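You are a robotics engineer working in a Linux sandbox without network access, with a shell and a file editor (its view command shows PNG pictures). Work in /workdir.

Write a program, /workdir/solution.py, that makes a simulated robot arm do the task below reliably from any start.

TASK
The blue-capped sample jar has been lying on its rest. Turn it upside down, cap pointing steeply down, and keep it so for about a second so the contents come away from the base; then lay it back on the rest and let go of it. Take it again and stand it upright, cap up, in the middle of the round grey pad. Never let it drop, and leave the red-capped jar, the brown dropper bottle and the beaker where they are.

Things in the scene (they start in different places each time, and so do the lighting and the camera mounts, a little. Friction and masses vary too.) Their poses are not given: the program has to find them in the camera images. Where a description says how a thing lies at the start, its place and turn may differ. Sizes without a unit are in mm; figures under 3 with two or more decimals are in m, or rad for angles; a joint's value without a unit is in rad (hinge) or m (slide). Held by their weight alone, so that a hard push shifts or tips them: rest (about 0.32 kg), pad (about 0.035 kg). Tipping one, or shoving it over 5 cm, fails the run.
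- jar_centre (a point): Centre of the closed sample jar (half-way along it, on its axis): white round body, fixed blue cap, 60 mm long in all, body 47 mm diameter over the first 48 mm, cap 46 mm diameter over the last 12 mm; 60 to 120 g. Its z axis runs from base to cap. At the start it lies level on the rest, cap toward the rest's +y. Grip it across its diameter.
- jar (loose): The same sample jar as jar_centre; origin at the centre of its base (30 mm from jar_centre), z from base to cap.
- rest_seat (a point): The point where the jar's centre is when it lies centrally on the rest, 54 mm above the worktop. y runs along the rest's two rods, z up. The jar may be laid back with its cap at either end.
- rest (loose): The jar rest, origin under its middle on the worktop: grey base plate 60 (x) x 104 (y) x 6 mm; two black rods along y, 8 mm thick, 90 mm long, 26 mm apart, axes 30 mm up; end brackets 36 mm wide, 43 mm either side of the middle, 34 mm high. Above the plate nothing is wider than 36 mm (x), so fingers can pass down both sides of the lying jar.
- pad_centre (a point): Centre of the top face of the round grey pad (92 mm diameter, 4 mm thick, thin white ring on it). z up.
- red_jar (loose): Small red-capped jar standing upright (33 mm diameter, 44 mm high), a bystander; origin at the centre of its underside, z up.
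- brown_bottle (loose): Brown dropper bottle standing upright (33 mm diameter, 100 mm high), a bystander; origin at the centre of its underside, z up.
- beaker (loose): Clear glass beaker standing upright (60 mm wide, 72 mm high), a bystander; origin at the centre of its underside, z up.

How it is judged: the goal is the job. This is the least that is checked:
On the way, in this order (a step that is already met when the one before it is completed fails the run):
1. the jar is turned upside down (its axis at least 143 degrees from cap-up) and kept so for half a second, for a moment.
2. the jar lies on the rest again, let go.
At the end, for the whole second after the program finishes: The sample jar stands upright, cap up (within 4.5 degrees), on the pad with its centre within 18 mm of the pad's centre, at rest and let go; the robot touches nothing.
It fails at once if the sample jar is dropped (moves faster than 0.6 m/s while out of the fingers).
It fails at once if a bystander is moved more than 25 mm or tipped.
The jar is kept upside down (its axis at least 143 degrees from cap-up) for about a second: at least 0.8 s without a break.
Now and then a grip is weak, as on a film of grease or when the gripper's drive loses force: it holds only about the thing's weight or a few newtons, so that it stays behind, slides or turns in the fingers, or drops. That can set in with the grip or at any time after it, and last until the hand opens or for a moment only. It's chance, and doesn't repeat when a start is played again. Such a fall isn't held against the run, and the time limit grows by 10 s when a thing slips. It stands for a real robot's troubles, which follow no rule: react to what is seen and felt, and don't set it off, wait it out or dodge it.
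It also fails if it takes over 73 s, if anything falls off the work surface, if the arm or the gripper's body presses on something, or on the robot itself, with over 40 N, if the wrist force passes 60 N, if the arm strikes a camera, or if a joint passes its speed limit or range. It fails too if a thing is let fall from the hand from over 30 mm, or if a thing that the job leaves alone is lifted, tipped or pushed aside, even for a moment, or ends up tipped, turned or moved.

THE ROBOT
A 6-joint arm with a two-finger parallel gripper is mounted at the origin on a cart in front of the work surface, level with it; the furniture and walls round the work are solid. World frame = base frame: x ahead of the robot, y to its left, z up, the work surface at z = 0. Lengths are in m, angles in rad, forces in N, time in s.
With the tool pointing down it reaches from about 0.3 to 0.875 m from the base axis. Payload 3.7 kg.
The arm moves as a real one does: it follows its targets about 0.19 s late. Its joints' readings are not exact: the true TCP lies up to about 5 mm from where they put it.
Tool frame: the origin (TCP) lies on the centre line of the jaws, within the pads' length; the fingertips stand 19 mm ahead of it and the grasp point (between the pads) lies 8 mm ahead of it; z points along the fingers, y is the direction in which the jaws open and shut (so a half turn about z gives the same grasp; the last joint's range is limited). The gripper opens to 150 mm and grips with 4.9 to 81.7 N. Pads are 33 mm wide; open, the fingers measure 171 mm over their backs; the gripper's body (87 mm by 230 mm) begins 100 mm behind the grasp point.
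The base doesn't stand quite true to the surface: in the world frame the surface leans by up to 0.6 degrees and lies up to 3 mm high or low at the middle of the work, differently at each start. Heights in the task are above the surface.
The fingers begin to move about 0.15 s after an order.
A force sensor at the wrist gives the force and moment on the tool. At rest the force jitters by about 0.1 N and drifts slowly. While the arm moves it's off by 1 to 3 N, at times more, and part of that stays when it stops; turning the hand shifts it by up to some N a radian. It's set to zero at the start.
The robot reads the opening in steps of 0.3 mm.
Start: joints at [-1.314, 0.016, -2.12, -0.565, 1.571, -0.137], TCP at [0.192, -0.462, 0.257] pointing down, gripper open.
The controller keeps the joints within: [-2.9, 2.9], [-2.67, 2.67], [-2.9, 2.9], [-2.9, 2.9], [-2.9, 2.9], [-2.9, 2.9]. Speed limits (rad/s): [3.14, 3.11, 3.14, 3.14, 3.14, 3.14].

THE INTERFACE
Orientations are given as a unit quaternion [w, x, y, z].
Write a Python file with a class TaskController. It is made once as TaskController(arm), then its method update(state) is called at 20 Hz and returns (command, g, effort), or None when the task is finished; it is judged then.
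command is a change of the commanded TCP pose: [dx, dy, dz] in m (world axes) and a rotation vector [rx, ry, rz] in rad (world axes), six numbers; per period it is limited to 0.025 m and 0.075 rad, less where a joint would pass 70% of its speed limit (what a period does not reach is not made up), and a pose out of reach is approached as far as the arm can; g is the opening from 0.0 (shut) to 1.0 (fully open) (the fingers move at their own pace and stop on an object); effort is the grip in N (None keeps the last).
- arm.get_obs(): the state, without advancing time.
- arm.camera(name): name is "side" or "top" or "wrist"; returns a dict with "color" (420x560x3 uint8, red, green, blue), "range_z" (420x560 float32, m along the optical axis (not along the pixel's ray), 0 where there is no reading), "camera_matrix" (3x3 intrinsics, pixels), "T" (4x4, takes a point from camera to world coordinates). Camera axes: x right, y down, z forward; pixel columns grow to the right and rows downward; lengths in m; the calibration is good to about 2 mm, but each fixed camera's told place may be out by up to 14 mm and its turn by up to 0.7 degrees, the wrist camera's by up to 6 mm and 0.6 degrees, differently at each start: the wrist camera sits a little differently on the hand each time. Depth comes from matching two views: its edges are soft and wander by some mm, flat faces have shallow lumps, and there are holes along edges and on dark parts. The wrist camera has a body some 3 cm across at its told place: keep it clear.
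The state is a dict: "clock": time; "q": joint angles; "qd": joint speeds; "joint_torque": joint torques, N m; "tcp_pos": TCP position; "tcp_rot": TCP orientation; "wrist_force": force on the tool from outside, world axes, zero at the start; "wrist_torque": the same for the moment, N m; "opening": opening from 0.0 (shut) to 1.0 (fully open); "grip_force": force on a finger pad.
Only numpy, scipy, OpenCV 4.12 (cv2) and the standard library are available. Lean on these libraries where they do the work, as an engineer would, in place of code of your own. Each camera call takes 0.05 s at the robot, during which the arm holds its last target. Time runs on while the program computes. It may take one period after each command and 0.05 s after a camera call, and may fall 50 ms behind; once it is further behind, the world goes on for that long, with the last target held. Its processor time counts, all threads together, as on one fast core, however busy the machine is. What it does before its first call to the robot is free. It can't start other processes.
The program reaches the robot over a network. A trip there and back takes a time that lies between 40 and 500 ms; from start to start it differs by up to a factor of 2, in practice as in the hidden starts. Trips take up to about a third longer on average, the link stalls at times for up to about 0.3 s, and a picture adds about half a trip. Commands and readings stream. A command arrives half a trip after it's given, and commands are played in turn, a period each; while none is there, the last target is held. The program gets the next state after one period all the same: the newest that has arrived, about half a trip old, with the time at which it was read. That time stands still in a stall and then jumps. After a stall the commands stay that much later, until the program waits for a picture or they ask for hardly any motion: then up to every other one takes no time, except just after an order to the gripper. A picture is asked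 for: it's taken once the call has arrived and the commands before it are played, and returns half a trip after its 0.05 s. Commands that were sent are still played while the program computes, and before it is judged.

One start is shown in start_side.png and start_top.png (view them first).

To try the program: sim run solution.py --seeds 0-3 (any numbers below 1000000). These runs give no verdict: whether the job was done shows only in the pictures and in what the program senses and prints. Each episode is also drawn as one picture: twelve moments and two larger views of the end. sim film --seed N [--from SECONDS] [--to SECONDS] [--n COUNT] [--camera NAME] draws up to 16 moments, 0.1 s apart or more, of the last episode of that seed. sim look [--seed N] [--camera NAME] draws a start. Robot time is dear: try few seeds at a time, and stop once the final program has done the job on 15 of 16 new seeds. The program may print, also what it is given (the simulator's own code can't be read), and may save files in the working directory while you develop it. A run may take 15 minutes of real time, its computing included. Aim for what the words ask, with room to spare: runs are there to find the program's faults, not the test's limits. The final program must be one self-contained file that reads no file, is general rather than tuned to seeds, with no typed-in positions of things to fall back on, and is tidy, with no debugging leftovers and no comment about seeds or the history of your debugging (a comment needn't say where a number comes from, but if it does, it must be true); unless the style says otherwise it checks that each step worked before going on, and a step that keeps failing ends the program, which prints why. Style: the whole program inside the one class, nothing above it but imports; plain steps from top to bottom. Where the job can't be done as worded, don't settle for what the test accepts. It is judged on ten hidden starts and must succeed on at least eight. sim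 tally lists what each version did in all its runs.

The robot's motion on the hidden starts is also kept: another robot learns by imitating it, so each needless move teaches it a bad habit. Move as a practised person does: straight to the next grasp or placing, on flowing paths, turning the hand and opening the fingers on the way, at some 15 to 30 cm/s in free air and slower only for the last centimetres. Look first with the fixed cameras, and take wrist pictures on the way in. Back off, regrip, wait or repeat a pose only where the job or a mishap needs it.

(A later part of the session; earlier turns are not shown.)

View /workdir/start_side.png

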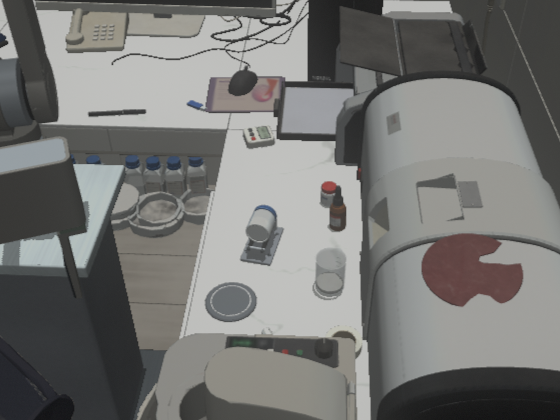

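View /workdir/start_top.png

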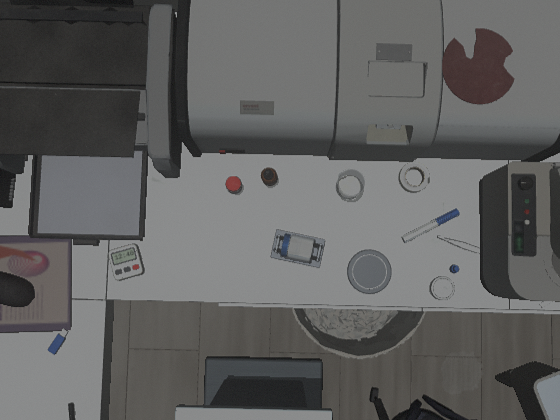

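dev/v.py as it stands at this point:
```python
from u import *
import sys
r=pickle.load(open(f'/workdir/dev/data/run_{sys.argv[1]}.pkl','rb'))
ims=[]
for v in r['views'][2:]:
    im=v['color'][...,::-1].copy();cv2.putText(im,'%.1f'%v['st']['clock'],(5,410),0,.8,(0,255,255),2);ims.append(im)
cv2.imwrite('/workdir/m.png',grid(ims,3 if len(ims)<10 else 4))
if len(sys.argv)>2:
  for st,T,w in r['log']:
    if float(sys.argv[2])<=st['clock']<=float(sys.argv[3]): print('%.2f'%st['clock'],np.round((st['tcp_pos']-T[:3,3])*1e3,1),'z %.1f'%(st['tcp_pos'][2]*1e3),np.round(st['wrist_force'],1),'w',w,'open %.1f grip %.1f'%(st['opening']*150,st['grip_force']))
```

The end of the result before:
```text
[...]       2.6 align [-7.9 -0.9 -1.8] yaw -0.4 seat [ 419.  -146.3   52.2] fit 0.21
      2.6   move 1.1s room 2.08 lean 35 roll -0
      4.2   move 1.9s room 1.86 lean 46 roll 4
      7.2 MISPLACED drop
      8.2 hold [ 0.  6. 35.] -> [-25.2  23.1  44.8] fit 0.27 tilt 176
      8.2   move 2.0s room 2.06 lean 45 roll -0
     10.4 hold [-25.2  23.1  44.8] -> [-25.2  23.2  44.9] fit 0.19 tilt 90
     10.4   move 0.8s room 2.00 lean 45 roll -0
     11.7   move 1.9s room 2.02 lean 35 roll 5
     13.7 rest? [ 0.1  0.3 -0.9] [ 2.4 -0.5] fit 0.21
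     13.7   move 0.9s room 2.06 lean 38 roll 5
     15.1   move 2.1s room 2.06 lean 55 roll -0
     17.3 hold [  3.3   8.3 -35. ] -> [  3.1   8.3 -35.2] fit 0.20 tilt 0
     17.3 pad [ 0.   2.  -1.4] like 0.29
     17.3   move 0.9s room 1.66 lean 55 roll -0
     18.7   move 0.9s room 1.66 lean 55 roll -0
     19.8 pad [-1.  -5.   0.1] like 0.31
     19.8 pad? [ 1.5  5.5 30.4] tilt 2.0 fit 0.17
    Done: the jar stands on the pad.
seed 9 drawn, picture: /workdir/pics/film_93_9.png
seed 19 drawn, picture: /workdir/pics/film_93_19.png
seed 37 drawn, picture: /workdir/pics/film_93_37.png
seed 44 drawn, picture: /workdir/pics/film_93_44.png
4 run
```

```bash
cd /workdir; python3 dev/v.py 98276 5.15 5.95; cat solution.py
```

```text
5.17 [ 0.2  0.1 -2.5] z 60.2 [-0.6 -1.1  3.2] w 0.0 open 46.2 grip 20.0
5.22 [ 0.4  0.2 -5.5] z 60.1 [ 0.2 -0.8  1.5] w 0.0 open 46.2 grip 17.1
5.27 [  0.7   0.4 -10.1] z 60.0 [ 0.3 -0.8  1.6] w 0.0 open 46.5 grip 12.6
5.32 [  1.1   0.7 -15.9] z 59.9 [ 0.4 -1.   1.5] w 0.0 open 46.5 grip 12.1
5.36 [  1.7   0.9 -22.2] z 59.8 [ 0.3 -1.2  1.4] w 0.0 open 46.5 grip 12.1
5.42 [  2.4   1.1 -28. ] z 59.8 [ 0.4 -1.2  1.4] w 0.0 open 46.5 grip 12.1
5.47 [  3.4   1.2 -32.7] z 59.8 [ 0.4 -1.2  1.3] w 0.0 open 46.5 grip 12.1
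5.51 [  4.5   1.1 -35.9] z 59.8 [ 1.  -1.1  0.7] w 0.0 open 46.5 grip 12.1
5.57 [  5.1   1.2 -37.3] z 60.2 [ 0.5 -1.2 -0.2] w 0.0 open 46.5 grip 12.1
5.62 [  5.5   1.3 -36.4] z 62.0 [-0.1 -1.4 -0.9] w 0.0 open 46.2 grip 20.0
5.67 [  6.5   1.  -33.5] z 65.0 [-0.6 -1.1 -0.9] w 0.0 open 46.2 grip 20.0
5.72 [  8.    0.2 -29. ] z 69.5 [ 0.2  0.  -1.3] w 0.0 open 46.2 grip 20.0
5.77 [  9.6  -0.8 -24.5] z 73.9 [ 0.7 -0.6 -0.3] w 0.0 open 46.2 grip 20.0
5.83 [ 11.2  -2.2 -17.9] z 80.5 [ 1.2 -2.   0.4] w 0.0 open 46.2 grip 20.0
5.88 [ 12.5  -3.2 -12.7] z 85.6 [ 1.6 -0.7 -0.8] w 0.0 open 46.2 grip 20.0
5.92 [13.4 -4.  -8.4] z 89.8 [ 1.6 -0.7 -0.5] w 0.0 open 46.2 grip 20.0
import cv2
import numpy as np
from scipy import ndimage
from scipy.optimize import least_squares
from scipy.spatial.transform import Rotation


class TaskController:
    """Turns the sample jar over, lays it back on its rest, regrips it and stands it on the pad.

    The hand grips the lying jar aslant, so that tilting to the other side stands the jar on end:
    a grip from over the base turns the cap down, a grip from over the cap turns it up.

    Poses are 4x4 matrices. A jar pose has its origin at the jar's centre and z toward the cap.
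    A "hold" is the jar's pose in the tool frame. A "goal" is a method that lists the jar poses
    that would do, each with a cost. Units are m, rad, N and s.
    """

    PERIOD = 0.05
    UP = np.array([0.0, 0.0, 1.0])

    # Things
    JAR_RADIUS, JAR_HALF, CAP_FROM = 0.0235, 0.030, 0.018
    SEAT_HEIGHT = 0.054
    PAD_RADIUS, PAD_RING, PAD_HEIGHT = 0.046, 0.036, 0.004

    # Arm: shoulder height, sideways offset, upper arm, forearm, wrist link, wrist to TCP
    SHOULDER, OFFSET, UPPER, FORE, LINK, HAND = 0.27463, 0.06821, 0.41561, 0.32682, 0.2126, 0.25776
    JOINT_LOW = np.array([-2.7, -2.4, -2.8, -2.4, 0.25, -2.8])
    JOINT_HIGH = np.array([2.7, 2.4, -0.3, 2.0, 2.8, 2.8])

    # Gripper
    STROKE, OPEN_WIDTH, GRIP = 0.150, 0.070, 20.0

    # Motion
    FAST, SLOW, TURN_RATE, JOINT_RATE = 0.27, 0.08, 1.25, 1.7
    STAND_OFF, PRESS = 0.04, 0.0005

    # Clearances that count as ample, and the least share of them that is accepted
    AMPLE_SCENE, AMPLE_FINGER, LEAST_ROOM = 0.025, 0.003, 0.3

    # Extent of the obstacle map
    CELL, MAP_CORNER, MAP_SHAPE = 0.005, (0.25, -0.62, 0.0), (130, 230, 70)

    def __init__(self, arm):
        self.arm = arm
        self.state = None
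        self.target = None          # commanded TCP pose
        self.width = self.STROKE    # commanded opening
        self.effort = self.GRIP
        self.hold = None            # None while the hand is empty
        self.jar = None             # where the jar was last seen or put
        self.seen_close = False     # whether that pose is good enough to grip by
        self.aligned = False        # whether the map has been aligned with a wrist picture
        self.mount = self.mount_fix = self.top_fix = np.eye(4)
        self.regrip_costs = (0.0, 0.0)
        self.body_points = np.vstack([
            self.box_points((-0.030, -0.115, -0.212), (0.030, 0.115, -0.108), 0.02),   # housing
            self.box_points((-0.020, -0.100, -0.092), (0.020, 0.100, -0.092), 0.02),   # finger slides
            self.box_points((0.045, -0.032, -0.205), (0.101, 0.018, -0.170), 0.025)])  # wrist camera
        self.finger_points = np.vstack([
            self.box_points((-0.0165, 0.0, -0.003), (0.0165, 0.0105, 0.019), 0.011),
            self.box_points((-0.0165, 0.0, -0.092), (0.0165, 0.0105, -0.015), 0.02)])
        self.jar_points = np.array([(self.JAR_RADIUS * np.cos(a), self.JAR_RADIUS * np.sin(a), z)
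                                    for a in np.radians(range(0, 360, 30))
                                    for z in np.linspace(-self.JAR_HALF, self.JAR_HALF, 4)])
        self.script = self.job()

    def update(self, state):
        self.state = state
        return next(self.script, None)

    # ------------------------------------------------------------------ the job

    def job(self):
        self.target = self.tcp_pose()
        try:
            self.calibrate_wrist_camera()
            self.survey()
            self.weigh_regrips()
            yield from self.attempt("turning the jar upside down", self.turn_over)
            yield from self.attempt("laying the jar on the rest", self.lay_on_rest)
            yield from self.attempt("standing the jar on the pad", self.stand_on_pad)
            print("Done: the jar stands on the pad.")
        except RuntimeError as why:
            print(f"Stopped: {why}.")

    def attempt(self, name, step, tries=5):
        """Runs a step; after a mishap, finds out where the jar is and runs it again."""
        for tried in range(tries):
            try:
                if tried:
                    yield from self.recover()
                yield from step()
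                return
            except RuntimeError as why:
                print(f"Mishap at {self.state['clock']:.1f} s while {name}: {why}.")
        raise RuntimeError(f"{name} keeps failing")

    def turn_over(self):
        yield from self.take_for([self.upside_down, self.on_rest])
        yield from self.travel(self.pose_for(self.upside_down))
        yield from self.pause(0.7)
        self.measure_hold(self.look("wrist"))
        if (self.target @ self.hold)[2, 2] > -np.cos(np.radians(25)):
            raise RuntimeError("the jar has turned in the fingers")

    def lay_on_rest(self, next_goals=None):
        """Lays the jar on the rest, and checks it from where the next grip will start."""
        if self.hold is not None and not self.can_reach(self.on_rest):
            yield from self.put_down(self.on_end)
        if self.hold is None and not self.lies_on_rest():
            yield from self.take([self.on_rest])
        if self.hold is not None:
            yield from self.put_down(self.on_rest)
            yield from self.approach(next_goals or [self.on_pad])
        if not self.lies_on_rest():
            raise RuntimeError("the jar does not lie properly on the rest")

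    def stand_on_pad(self):
        if self.hold is not None or not self.stands_on_pad():
            yield from self.take_for([self.on_pad])
            yield from self.put_down(self.on_pad)
            yield from self.follow(self.trace([(self.raised(self.target, 0.07), 0.15)]))
            view = self.look("wrist")
            self.refine_pad(view)
            self.jar = self.fit_jar(view, self.jar)
        if not self.stands_on_pad():
            raise RuntimeError("the jar does not stand in the middle of the pad")

    def lies_on_rest(self):
        return (abs(self.jar[2, 3] - self.floor - self.SEAT_HEIGHT) < 0.004
                and np.linalg.norm(self.jar[:2, 3] - self.seat[:2, 3]) < 0.012
                and abs(self.jar[:3, 2] @ self.seat[:3, 2]) > np.cos(np.radians(12)))

    def stands_on_pad(self):
        return (self.jar[2, 2] > np.cos(np.radians(12))
                and np.linalg.norm(self.jar[:2, 3] - self.pad[:2]) < 0.012)

    # ------------------------------------------------------------------ goals

    def upside_down(self):
        """Cap steeply down, low over the rest, or higher and nearer the robot where room is short."""
        along = self.jar[:3, 2] * (1, 1, 0)
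        axis = -self.UP + np.tan(np.radians(10)) * along
        return [(self.frame(self.seat[:3, 3] + (-back, 0, rise), axis), 8 * rise + 6 * back)
                for rise, back in ((0.04, 0), (0.045, 0.03), (0.07, 0), (0.10, 0.05), (0.15, 0.06))]

    def on_rest(self):
        return [(self.frame(self.seat[:3, 3], way * self.seat[:3, 2]), cost)
                for way, cost in zip((1, -1), self.regrip_costs)]

    def on_pad(self):
        return [(self.frame(self.pad + self.JAR_HALF * self.UP, self.UP), 0.0)]

    def on_end(self):
        """On the pad, either end up: a place to change grip when the jar has slipped badly."""
        return [(self.frame(self.pad + self.JAR_HALF * self.UP, way * self.UP), 0.0) for way in (1, -1)]

    # ------------------------------------------------------------------ handling

    def take_for(self, goals):
        """Gets the jar into a hold that serves the goals, by way of the rest if need be."""
        if self.hold is not None:
            if self.can_reach(goals[0]):
                return
            yield from self.lay_on_rest(goals)
        elif not self.lies_on_rest() and self.plan_grasp(self.jar, goals)[2] == np.inf:
            yield from self.lay_on_rest(goals)
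        yield from self.take(goals)

    def take(self, goals):
        if not self.seen_close:
            yield from self.approach(goals)
        pose, hold, cost = self.plan_grasp(self.jar, goals)
        if cost == np.inf:
            raise RuntimeError("there is no room to grip the jar")
        yield from self.travel(pose, land=True)
        self.width, self.seen_close = 0.0, False
        yield from self.wait_for(lambda: self.opening() < 0.050 or self.state["grip_force"] > 2.0, 2.5)
        firm = yield from self.wait_for(lambda: self.state["grip_force"] > 0.6 * self.GRIP, 0.4)
        if not (firm and self.jar_in_fingers()):
            raise RuntimeError("the fingers have no firm grip on the jar")
        self.hold = hold
        self.target = self.tcp_pose()    # the arm is at rest, so this takes out its steady tracking error

    def approach(self, goals):
        """Brings the open hand over the jar, already turned for the grip, and measures the jar."""
        self.width = self.OPEN_WIDTH
        yield from self.travel(self.viewpoint(self.plan_grasp(self.jar, goals)[0]))
        yield from self.look_closely()

    def look_closely(self):
        """Measures the jar with the wrist camera; off the rest, until it has stopped rolling."""
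        for _ in range(8):
            view = self.look("wrist")
            if not self.aligned:
                self.align_map(view)
                break
            before, self.jar = self.jar, self.fit_jar(view, self.jar)
            self.floor = self.floor_at(view, self.jar[:3, 3])
            if not self.lies_on_rest():
                self.check_rest(view, self.jar)
            if self.lies_on_rest():
                # The arm's error varies with its posture; the jar shows where the rods are now.
                offset = self.to_frame(self.seat, self.jar[:3, 3]) * (1, 1, 0)
                self.seat = self.pose(self.from_frame(self.seat, offset), self.seat[:3, :3])
                break
            if np.linalg.norm(self.jar[:3, 3] - before[:3, 3]) < 0.002:
                break
            yield from self.pause(0.15)
        else:
            raise RuntimeError("the jar keeps moving")
        self.seen_close = True

    def put_down(self, goal):
        yield from self.travel(self.raised(self.pose_for(goal), self.STAND_OFF))
        view = self.look("wrist")
        self.measure_hold(view)
        if goal == self.on_rest:
            self.check_rest(view, view["tool"] @ self.hold)
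        else:
            self.refine_pad(view)
        yield from self.travel(self.shifted(self.pose_for(goal), -self.PRESS * self.UP), land=True)
        yield from self.pause(0.15)
        self.jar, self.hold = self.target @ self.hold, None
        yield from self.let_go()

    def let_go(self):
        self.width, self.effort = self.OPEN_WIDTH, self.GRIP
        if not (yield from self.wait_for(lambda: self.opening() > self.OPEN_WIDTH - 0.012, 2.5)):
            raise RuntimeError("the fingers do not open")

    def recover(self):
        """Finds out how the jar is held now, or where it has got to."""
        if self.hold is not None and self.jar_in_fingers():
            self.measure_hold(self.look("wrist"))
            return
        last_known = self.jar if self.hold is None else self.target @ self.hold
        self.hold, self.seen_close = None, False
        if not self.aligned:
            return
        yield from self.let_go()
        for spot in self.search_spots(last_known[:3, 3]):
            if spot is not None:
                yield from self.travel(self.lookout(spot))
            found = self.search_jar(self.look("wrist"))
            if found is not None:
                self.jar = found
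                if np.linalg.norm(found[:3, 3] - self.target[:3, 3]) < 0.15:
                    yield from self.look_closely()
                return
        raise RuntimeError("the jar is nowhere to be seen")

    def search_spots(self, last_known):
        """Where to look for a lost jar: from here, over what is new in the top picture, along the bench."""
        yield None
        view = self.look("top")
        new = self.new_things(view)
        new = [blob for blob in new if blob.sum() < 1200 and np.median(view["points"][blob][:, 2]) > self.floor + 0.028]
        if new:
            yield view["points"][new[0]].mean(axis=0)
        for side in (0.0, 0.22, -0.22):
            yield np.array([(self.seat[0, 3] + self.pad[0]) / 2, np.clip(last_known[1] + side, -0.25, 0.25), 0.0])

    def opening(self):
        return self.state["opening"] * self.STROKE

    def jar_in_fingers(self):
        return 0.042 < self.opening() < 0.050

    # ------------------------------------------------------------------ motion

    def command(self, pose):
        """One period's order; also watches that a carried jar is still there."""
        if self.hold is not None and not self.jar_in_fingers():
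            raise RuntimeError("the jar has slipped out of the fingers")
        if self.hold is not None and self.state["grip_force"] < 0.5 * self.GRIP:
            self.effort = 3 * self.GRIP
        elif self.state["grip_force"] > 2 * self.GRIP:
            self.effort = self.GRIP
        turn = Rotation.from_matrix(pose[:3, :3] @ self.target[:3, :3].T).as_rotvec()
        step = np.r_[pose[:3, 3] - self.target[:3, 3], turn]
        self.target = pose
        return step, self.width / self.STROKE, self.effort

    def pause(self, seconds):
        for _ in range(round(seconds / self.PERIOD)):
            yield self.command(self.target)

    def wait_for(self, condition, seconds):
        deadline = self.state["clock"] + seconds
        while not condition() and self.state["clock"] < deadline:
            yield self.command(self.target)
        return condition()

    def follow(self, path):
        """Plays a path; if the hand meets something, goes a little way back along it and gives up."""
        rest_force = self.state["wrist_force"]
        for i, pose in enumerate(path):
< truncated lines 317-666 >
...0.1)] + beakers:
            tops = np.maximum(tops, height * (apart(spot) < size))
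        self.tops = tops; self.ring=(ring.max(),len(beakers),amber.max(),*bottle[:2])

        # Distances within each level first, then from the levels below.
        levels = np.array([cv2.distanceTransform(np.uint8(tops <= max(z - 0.5, 0) * self.CELL), cv2.DIST_L2, 5)
                           for z in range(self.MAP_SHAPE[2])])
        squares = np.minimum(levels, 20) ** 2
        nearest = squares.copy()
        for up in range(1, 20):
            np.minimum(nearest[up:], squares[:-up] + up ** 2, out=nearest[up:])
        self.distances = np.moveaxis(np.sqrt(nearest) * self.CELL, 0, -1)

    def align_map(self, view):
        """Measures the jar on its rest from close by, and shifts all else by the top camera's error."""
        self.floor = self.floor_at(view, self.seat[:3, 3])
        points = view["points"]
        near = (view["valid"] & (np.linalg.norm(points - self.seat[:3, 3], axis=-1) < 0.075)
                & (points[..., 2] > self.floor + 0.04) & ~self.on_hand(view))
        jar = self.fit_cylinder(view, self.largest(near, 150, "the jar"), self.seat)
        if jar is None:
            raise RuntimeError("the jar is not clearly seen")
        jar = self.frame(np.r_[jar[:2, 3], self.floor + self.SEAT_HEIGHT], jar[:3, 2] * (1, 1, 0))
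        error = jar[:3, 3] - self.seat[:3, 3]
        self.map_corner, self.pad = self.map_corner + error, self.pad + error
        self.top_fix = self.shifted(self.top_fix, error)
        self.seat = self.jar = jar
        self.aligned = True

    def check_rest(self, view, jar):
        """Follows the rest if a mishap has plainly shifted it."""
        points = view["points"][view["valid"] & (view["color"].max(axis=2) < 110) & ~self.on_hand(view)]
        points = points[(np.abs(points[:, 2] - self.floor - 0.028) < 0.01)
                        & (np.linalg.norm(points - self.seat[:3, 3], axis=1) < 0.09)]
        points = points[(self.scene_distance(points) > 0.01) & (self.jar_distance(self.to_frame(jar, points)) > 0.006)]
        if len(points) < 150:
            return
        points = points[::1 + len(points) // 400]

        def moved(change):
            turn = Rotation.from_euler("z", change[2] / 0.045).as_matrix()
            return self.pose(self.seat[:3, 3] + (change[0], change[1], 0), turn @ self.seat[:3, :3])

        def misfit(change):
            return np.r_[self.rest_distance(points, moved(change)), 0.5 * change] * 1000

        across = self.seat[:2, 1]
        fit = min((least_squares(misfit, np.r_[aside * across, 0], loss="soft_l1", x_scale=0.01, max_nfev=15, ftol=1e-2)
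                   for aside in (0.0, self.to_frame(self.seat, points)[:, 1].mean())), key=lambda fit: fit.cost)
        still = (np.sqrt(1 + misfit(np.zeros(3)) ** 2) - 1).sum()
        self.rest_info = (len(points), fit.x * 1000, fit.cost / len(points), still / len(points))
        if still > fit.cost + 2.0 * len(points):
            self.seat = moved(fit.x)

    def refine_pad(self, view):
        """Corrects the pad's height and, unless the hand hides it, its place."""
        self.floor = self.floor_at(view, self.pad)
        self.pad[2] = self.floor + self.PAD_HEIGHT
        centre, likeness = self.find_pad(view, self.pad[:2] - 0.025, self.pad[:2] + 0.025, 0.001, 0.008)
        if likeness > 0.2:
            self.pad = centre

    def find_pad(self, view, low, high, cell, flatness):
        """The spot between two corners that looks most like the pad from above, and how much (0 to 1)."""
        height, half = self.floor + self.PAD_HEIGHT, round(0.054 / cell)
        x, y = np.meshgrid(*(np.arange(a - half * cell, b + half * cell, cell) for a, b in zip(low, high)),
                           indexing="ij")
        seen = self.to_frame(view["T"], np.dstack([x, y, np.full_like(x, height)])) @ view["camera_matrix"].T
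        pixels = np.float32(seen[..., :2] / seen[..., 2:])
        flat = view["valid"] & (np.abs(view["points"][..., 2] - height) < flatness)
        weight = cv2.remap(np.float32(flat), pixels, None, cv2.INTER_LINEAR)
        shade = cv2.remap(np.log(np.float32(view["color"][..., 1]) + 5), pixels, None, cv2.INTER_LINEAR)
        radius = np.hypot(*np.mgrid[-half:half + 1, -half:half + 1]) * cell
        model = np.float32((radius > self.PAD_RADIUS) | (np.abs(radius - self.PAD_RING) < 0.0012))

        def blur(image, sigma=0.003):
            return cv2.GaussianBlur(image, None, sigma / cell)

        edges = np.clip(shade - blur(shade * weight) / (blur(weight) + 1e-3), -0.08, 0.08) * weight
        score = cv2.matchTemplate(edges, blur(model, 0.0008) - blur(model), cv2.TM_CCORR_NORMED)
        i, j = np.add(np.unravel_index(score.argmax(), score.shape), half)
        self.likeness = score.max(), np.where(ndimage.maximum_filter(score == score.max(), 21), 0, score).max()
        return np.array([x[i, j], y[i, j], height]), score.max()

    def measure_hold(self, view):
        """Updates the hold from a wrist picture; the pads keep the jar's axis midway between them."""
        local = self.to_frame(view["tool"], view["points"])
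        between = (np.abs(local[..., 1]) < 0.022) & (np.hypot(local[..., 0], local[..., 2]) < 0.075)
        mask = self.largest(self.unexplained(view, between), 150, "the jar in the fingers")
        jar = self.fit_cylinder(view, mask, view["tool"] @ self.hold)
        if jar is None:
            raise RuntimeError("the jar in the fingers is not clearly seen")
        hold = np.linalg.inv(view["tool"]) @ jar
        self.hold = self.hold_from(hold[:3, 3] * (1, 0, 1), hold[:3, 2] * (1, 0, 1))

    def fit_jar(self, view, guess):
        """The pose of the jar, which should be near the guess."""
        near = np.linalg.norm(view["points"] - guess[:3, 3], axis=-1) < 0.075
        jar = self.fit_cylinder(view, self.largest(self.unexplained(view, near), 150, "the jar"), guess)
        if jar is None:
            raise RuntimeError("the jar is not clearly seen")
        return jar

    def search_jar(self, view):
        """The pose of the jar wherever it is in a wrist picture, or None."""
        for blob in self.new_things(view)[:4]:
            points = view["points"][blob]
            area = (view["range_z"][blob] ** 2).sum() / view["camera_matrix"][0, 0] ** 2
            if not 0.0007 < area < 0.0045:
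                continue
            jar = self.fit_cylinder(view, blob, self.frame(points.mean(axis=0), self.jar[:3, 2]))
            if jar is not None:
                outline = self.from_frame(jar, self.jar_points)
                if (-0.006 < outline[:, 2].min() - self.floor < 0.045 and self.scene_distance(jar[None, :3, 3]) > 0.012):
                    return jar
        return None

    def new_things(self, view):
        """Masks of what lies low on the bench and is not in the map, largest first."""
        cells = (view["points"] - self.map_corner) / self.CELL
        low = np.all((cells > 0) & (cells < (*self.MAP_SHAPE[:2], 0.11 / self.CELL)), axis=-1)
        labels, _ = ndimage.label(ndimage.binary_opening(self.unexplained(view, low), iterations=3))
        sizes = np.bincount(labels.ravel())
        return [labels == label for label in 1 + np.argsort(-sizes[1:])[:8] if sizes[label] > 120]

    def unexplained(self, view, mask):
        """The pixels of a mask that show neither bench, pad, rest, mapped things nor the hand."""
        mask = mask & view["valid"] & (view["points"][..., 2] > self.floor + 0.01) & ~self.on_hand(view)
        points = view["points"][mask]
        mask[mask] = (self.rest_distance(points) > 0.005) & (self.scene_distance(points) > 0.007)
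        return mask

    def on_hand(self, view):
        local = self.to_frame(view["tool"], view["points"])
        x, y, z = np.abs(local[..., 0]), np.abs(local[..., 1]) - self.opening() / 2, local[..., 2]
        return ((z < -0.07) & (x < 0.05) & (np.abs(local[..., 1]) < 0.13)) | ((x < 0.022) & (y > -0.003) & (y < 0.02) & (z < 0.026))

    def fit_cylinder(self, view, mask, guess):
        """Fits the jar's shape and colours to the pixels of a mask. None if they don't match it."""
        inner = ndimage.binary_erosion(ndimage.binary_closing(mask), iterations=2) & mask
        if inner.sum() < 60:
            return None
        every = 1 + inner.sum() // 400
        points, color = view["points"][inner][::every], view["color"][inner][::every].astype(float)
        blueness = (color[:, 2] - color[:, 0]) / (color[:, 2] + color[:, 0] + 10)
        on_cap, on_body = blueness > 0.2, (blueness < 0.08) & (color[:, 1] > 0.5 * np.percentile(color[:, 1], 90))
        sight = points.mean(axis=0) - view["T"][:3, 3]
        middle = points.mean(axis=0) + 0.018 * sight / np.linalg.norm(sight)

        def moved(start, change):
            return self.frame(start[:3, 3] + change[:3], start[:3, 2] + start[:3, :2] @ change[3:] / self.JAR_HALF)

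        def misfit(change, start):
            local = self.to_frame(moved(start, change), points)
            beyond = local[:, 2] - self.CAP_FROM
            wrong_end = np.maximum(-beyond, 0) * on_cap + np.maximum(beyond, 0) * on_body
            return np.r_[self.jar_distance(local) + 0.0005 * on_cap, wrong_end, 0.05 * change] * 1000

        starts = [guess] + [self.frame(middle, guess[:3, :3] @ axis) for axis in
                            np.vstack([np.eye(3)[::-1], -np.eye(3)])]
        best, least = None, np.inf
        for start in starts:
            fit = least_squares(misfit, np.zeros(5), args=(start,), loss="soft_l1", x_scale=0.01, max_nfev=15, ftol=1e-3)
            error = fit.cost / len(points)
            jar = moved(start, fit.x)
            if error < least and (jar[:3, 3] - points.mean(axis=0)) @ sight > 0:
                best, least = jar, error
            if least < 0.35:
                break
        self.fit_error = least
        return best if least < 1.2 else None

    def floor_at(self, view, spot):
        points = view["points"][::3, ::3][view["valid"][::3, ::3]]
        apart = np.linalg.norm(points[:, :2] - spot[:2], axis=1)
        around = (np.abs(points[:, 2] - self.floor) < 0.015) & (apart > 0.06) & (apart < 0.16)
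        if around.sum() < 100:
            return self.floor
        return self.fit_plane(points[around]) @ np.r_[spot[:2], 1]

    @staticmethod
    def fit_plane(points):
        """Robust plane z = a x + b y + c, as (a, b, c)."""
        rows = np.column_stack([points[:, :2], np.ones(len(points))])
        return least_squares(lambda plane: rows @ plane - points[:, 2], [0, 0, np.median(points[:, 2])],
                             jac=lambda _: rows, loss="cauchy", f_scale=0.0015).x

    @staticmethod
    def largest(mask, least, what):
        labels, count = ndimage.label(mask)
        sizes = np.bincount(labels.ravel())[1:]
        if not count or sizes.max() < least:
            raise RuntimeError(f"{what} is not to be seen")
        return labels == 1 + sizes.argmax()

    @staticmethod
    def on_plane(view, mask, height):
        """Where the rays of a mask's pixels meet a level plane."""
        rows, columns = np.nonzero(mask)
        rays = np.column_stack([columns, rows, np.ones(len(rows))]) @ (view["T"][:3, :3] @ np.linalg.inv(view["camera_matrix"])).T
        eye = view["T"][:3, 3]
        return eye + rays * (height - eye[2]) / rays[:, 2:]

    # ------------------------------------------------------------------ geometry

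    def tcp_pose(self):
        rotation = Rotation.from_quat(self.state["tcp_rot"], scalar_first=True).as_matrix()
        return self.pose(np.asarray(self.state["tcp_pos"]), rotation)

    def joints(self, poses):
        """Inverse kinematics in the start's elbow-up posture; NaN where out of reach or range."""
        rotation = poses[..., :3, :3]
        x, y, z = np.moveaxis(poses[..., :3, 3] - self.HAND * rotation[..., 2], -1, 0)
        with np.errstate(invalid="ignore"):
            out = np.sqrt(x * x + y * y - self.OFFSET ** 2)
            q1 = np.arctan2(y, x) - np.arctan2(self.OFFSET, out)
            cos, sin = np.cos(q1)[..., None], np.sin(q1)[..., None]
            radial = cos * rotation[..., 0, :] + sin * rotation[..., 1, :]
            sideways = cos * rotation[..., 1, :] - sin * rotation[..., 0, :]
            pitch = np.arctan2(-rotation[..., 2, 2], radial[..., 2])
            q5 = np.arccos(-sideways[..., 2])
            q6 = np.arctan2(-sideways[..., 0], -sideways[..., 1])
            out, up = out - self.LINK * np.sin(pitch), z - self.SHOULDER - self.LINK * np.cos(pitch)
            q3 = -np.arccos((out ** 2 + up ** 2 - self.UPPER ** 2 - self.FORE ** 2) / (2 * self.UPPER * self.FORE))
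            q2 = np.arctan2(out, up) + np.arctan2(self.FORE * np.sin(q3), self.UPPER + self.FORE * np.cos(q3))
        q = np.stack([q1, q2, q3, pitch - q2 + q3, q5, q6], axis=-1)
        return np.where(np.all((q > self.JOINT_LOW) & (q < self.JOINT_HIGH), axis=-1, keepdims=True), q, np.nan)

    @staticmethod
    def hand_rotation(q):
        q1, q2, q3, q4, q5, q6 = np.moveaxis(q, -1, 0)
        arm = Rotation.from_euler("ZYZ", np.stack([q1, q2 - q3 + q4, q5], axis=-1))
        return (arm * Rotation.from_euler("XZ", np.stack([np.full_like(q6, np.pi / 2), q6 + np.pi / 2], axis=-1))).as_matrix()

    @staticmethod
    def pose(position, rotation):
        poses = np.zeros(np.broadcast_shapes(position.shape[:-1], rotation.shape[:-2]) + (4, 4))
        poses[..., :3, :3], poses[..., :3, 3], poses[..., 3, 3] = rotation, position, 1
        return poses

    def shifted(self, poses, by):
        return self.pose(poses[..., :3, 3] + by, poses[..., :3, :3])

    def frame(self, centre, axis):
        """A jar pose; x points down unless the jar stands on end."""
        z = axis / np.linalg.norm(axis)
        x = -self.UP if abs(z[2]) < 0.9 else np.array([1.0, 0.0, 0.0])
        x = x - (x @ z) * z
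        x /= np.linalg.norm(x)
        return self.pose(centre, np.column_stack([x, np.cross(z, x), z]))

    def hold_from(self, centre, axis):
        z, y = axis / np.linalg.norm(axis), np.array([0.0, 1.0, 0.0])
        return self.pose(centre, np.column_stack([np.cross(y, z), y, z]))

    @staticmethod
    def to_frame(frame, points):
        return (points - frame[:3, 3]) @ frame[:3, :3]

    @staticmethod
    def from_frame(frame, points):
        return points @ frame[:3, :3].T + frame[:3, 3]

    @staticmethod
    def place(poses, points):
        """Points given in a moving frame, for each of its poses."""
        return points @ poses[:, :3, :3].transpose(0, 2, 1) + poses[:, None, :3, 3]

    @staticmethod
    def box_points(low, high, spacing):
        """Points on the surface of a box."""
        axes = [np.linspace(a, b, int(np.ceil((b - a) / spacing - 1e-6)) + 1) for a, b in zip(low, high)]
        points = np.stack(np.meshgrid(*axes), axis=-1).reshape(-1, 3)
        return points[np.any(np.isclose(points, low) | np.isclose(points, high), axis=1)]
```

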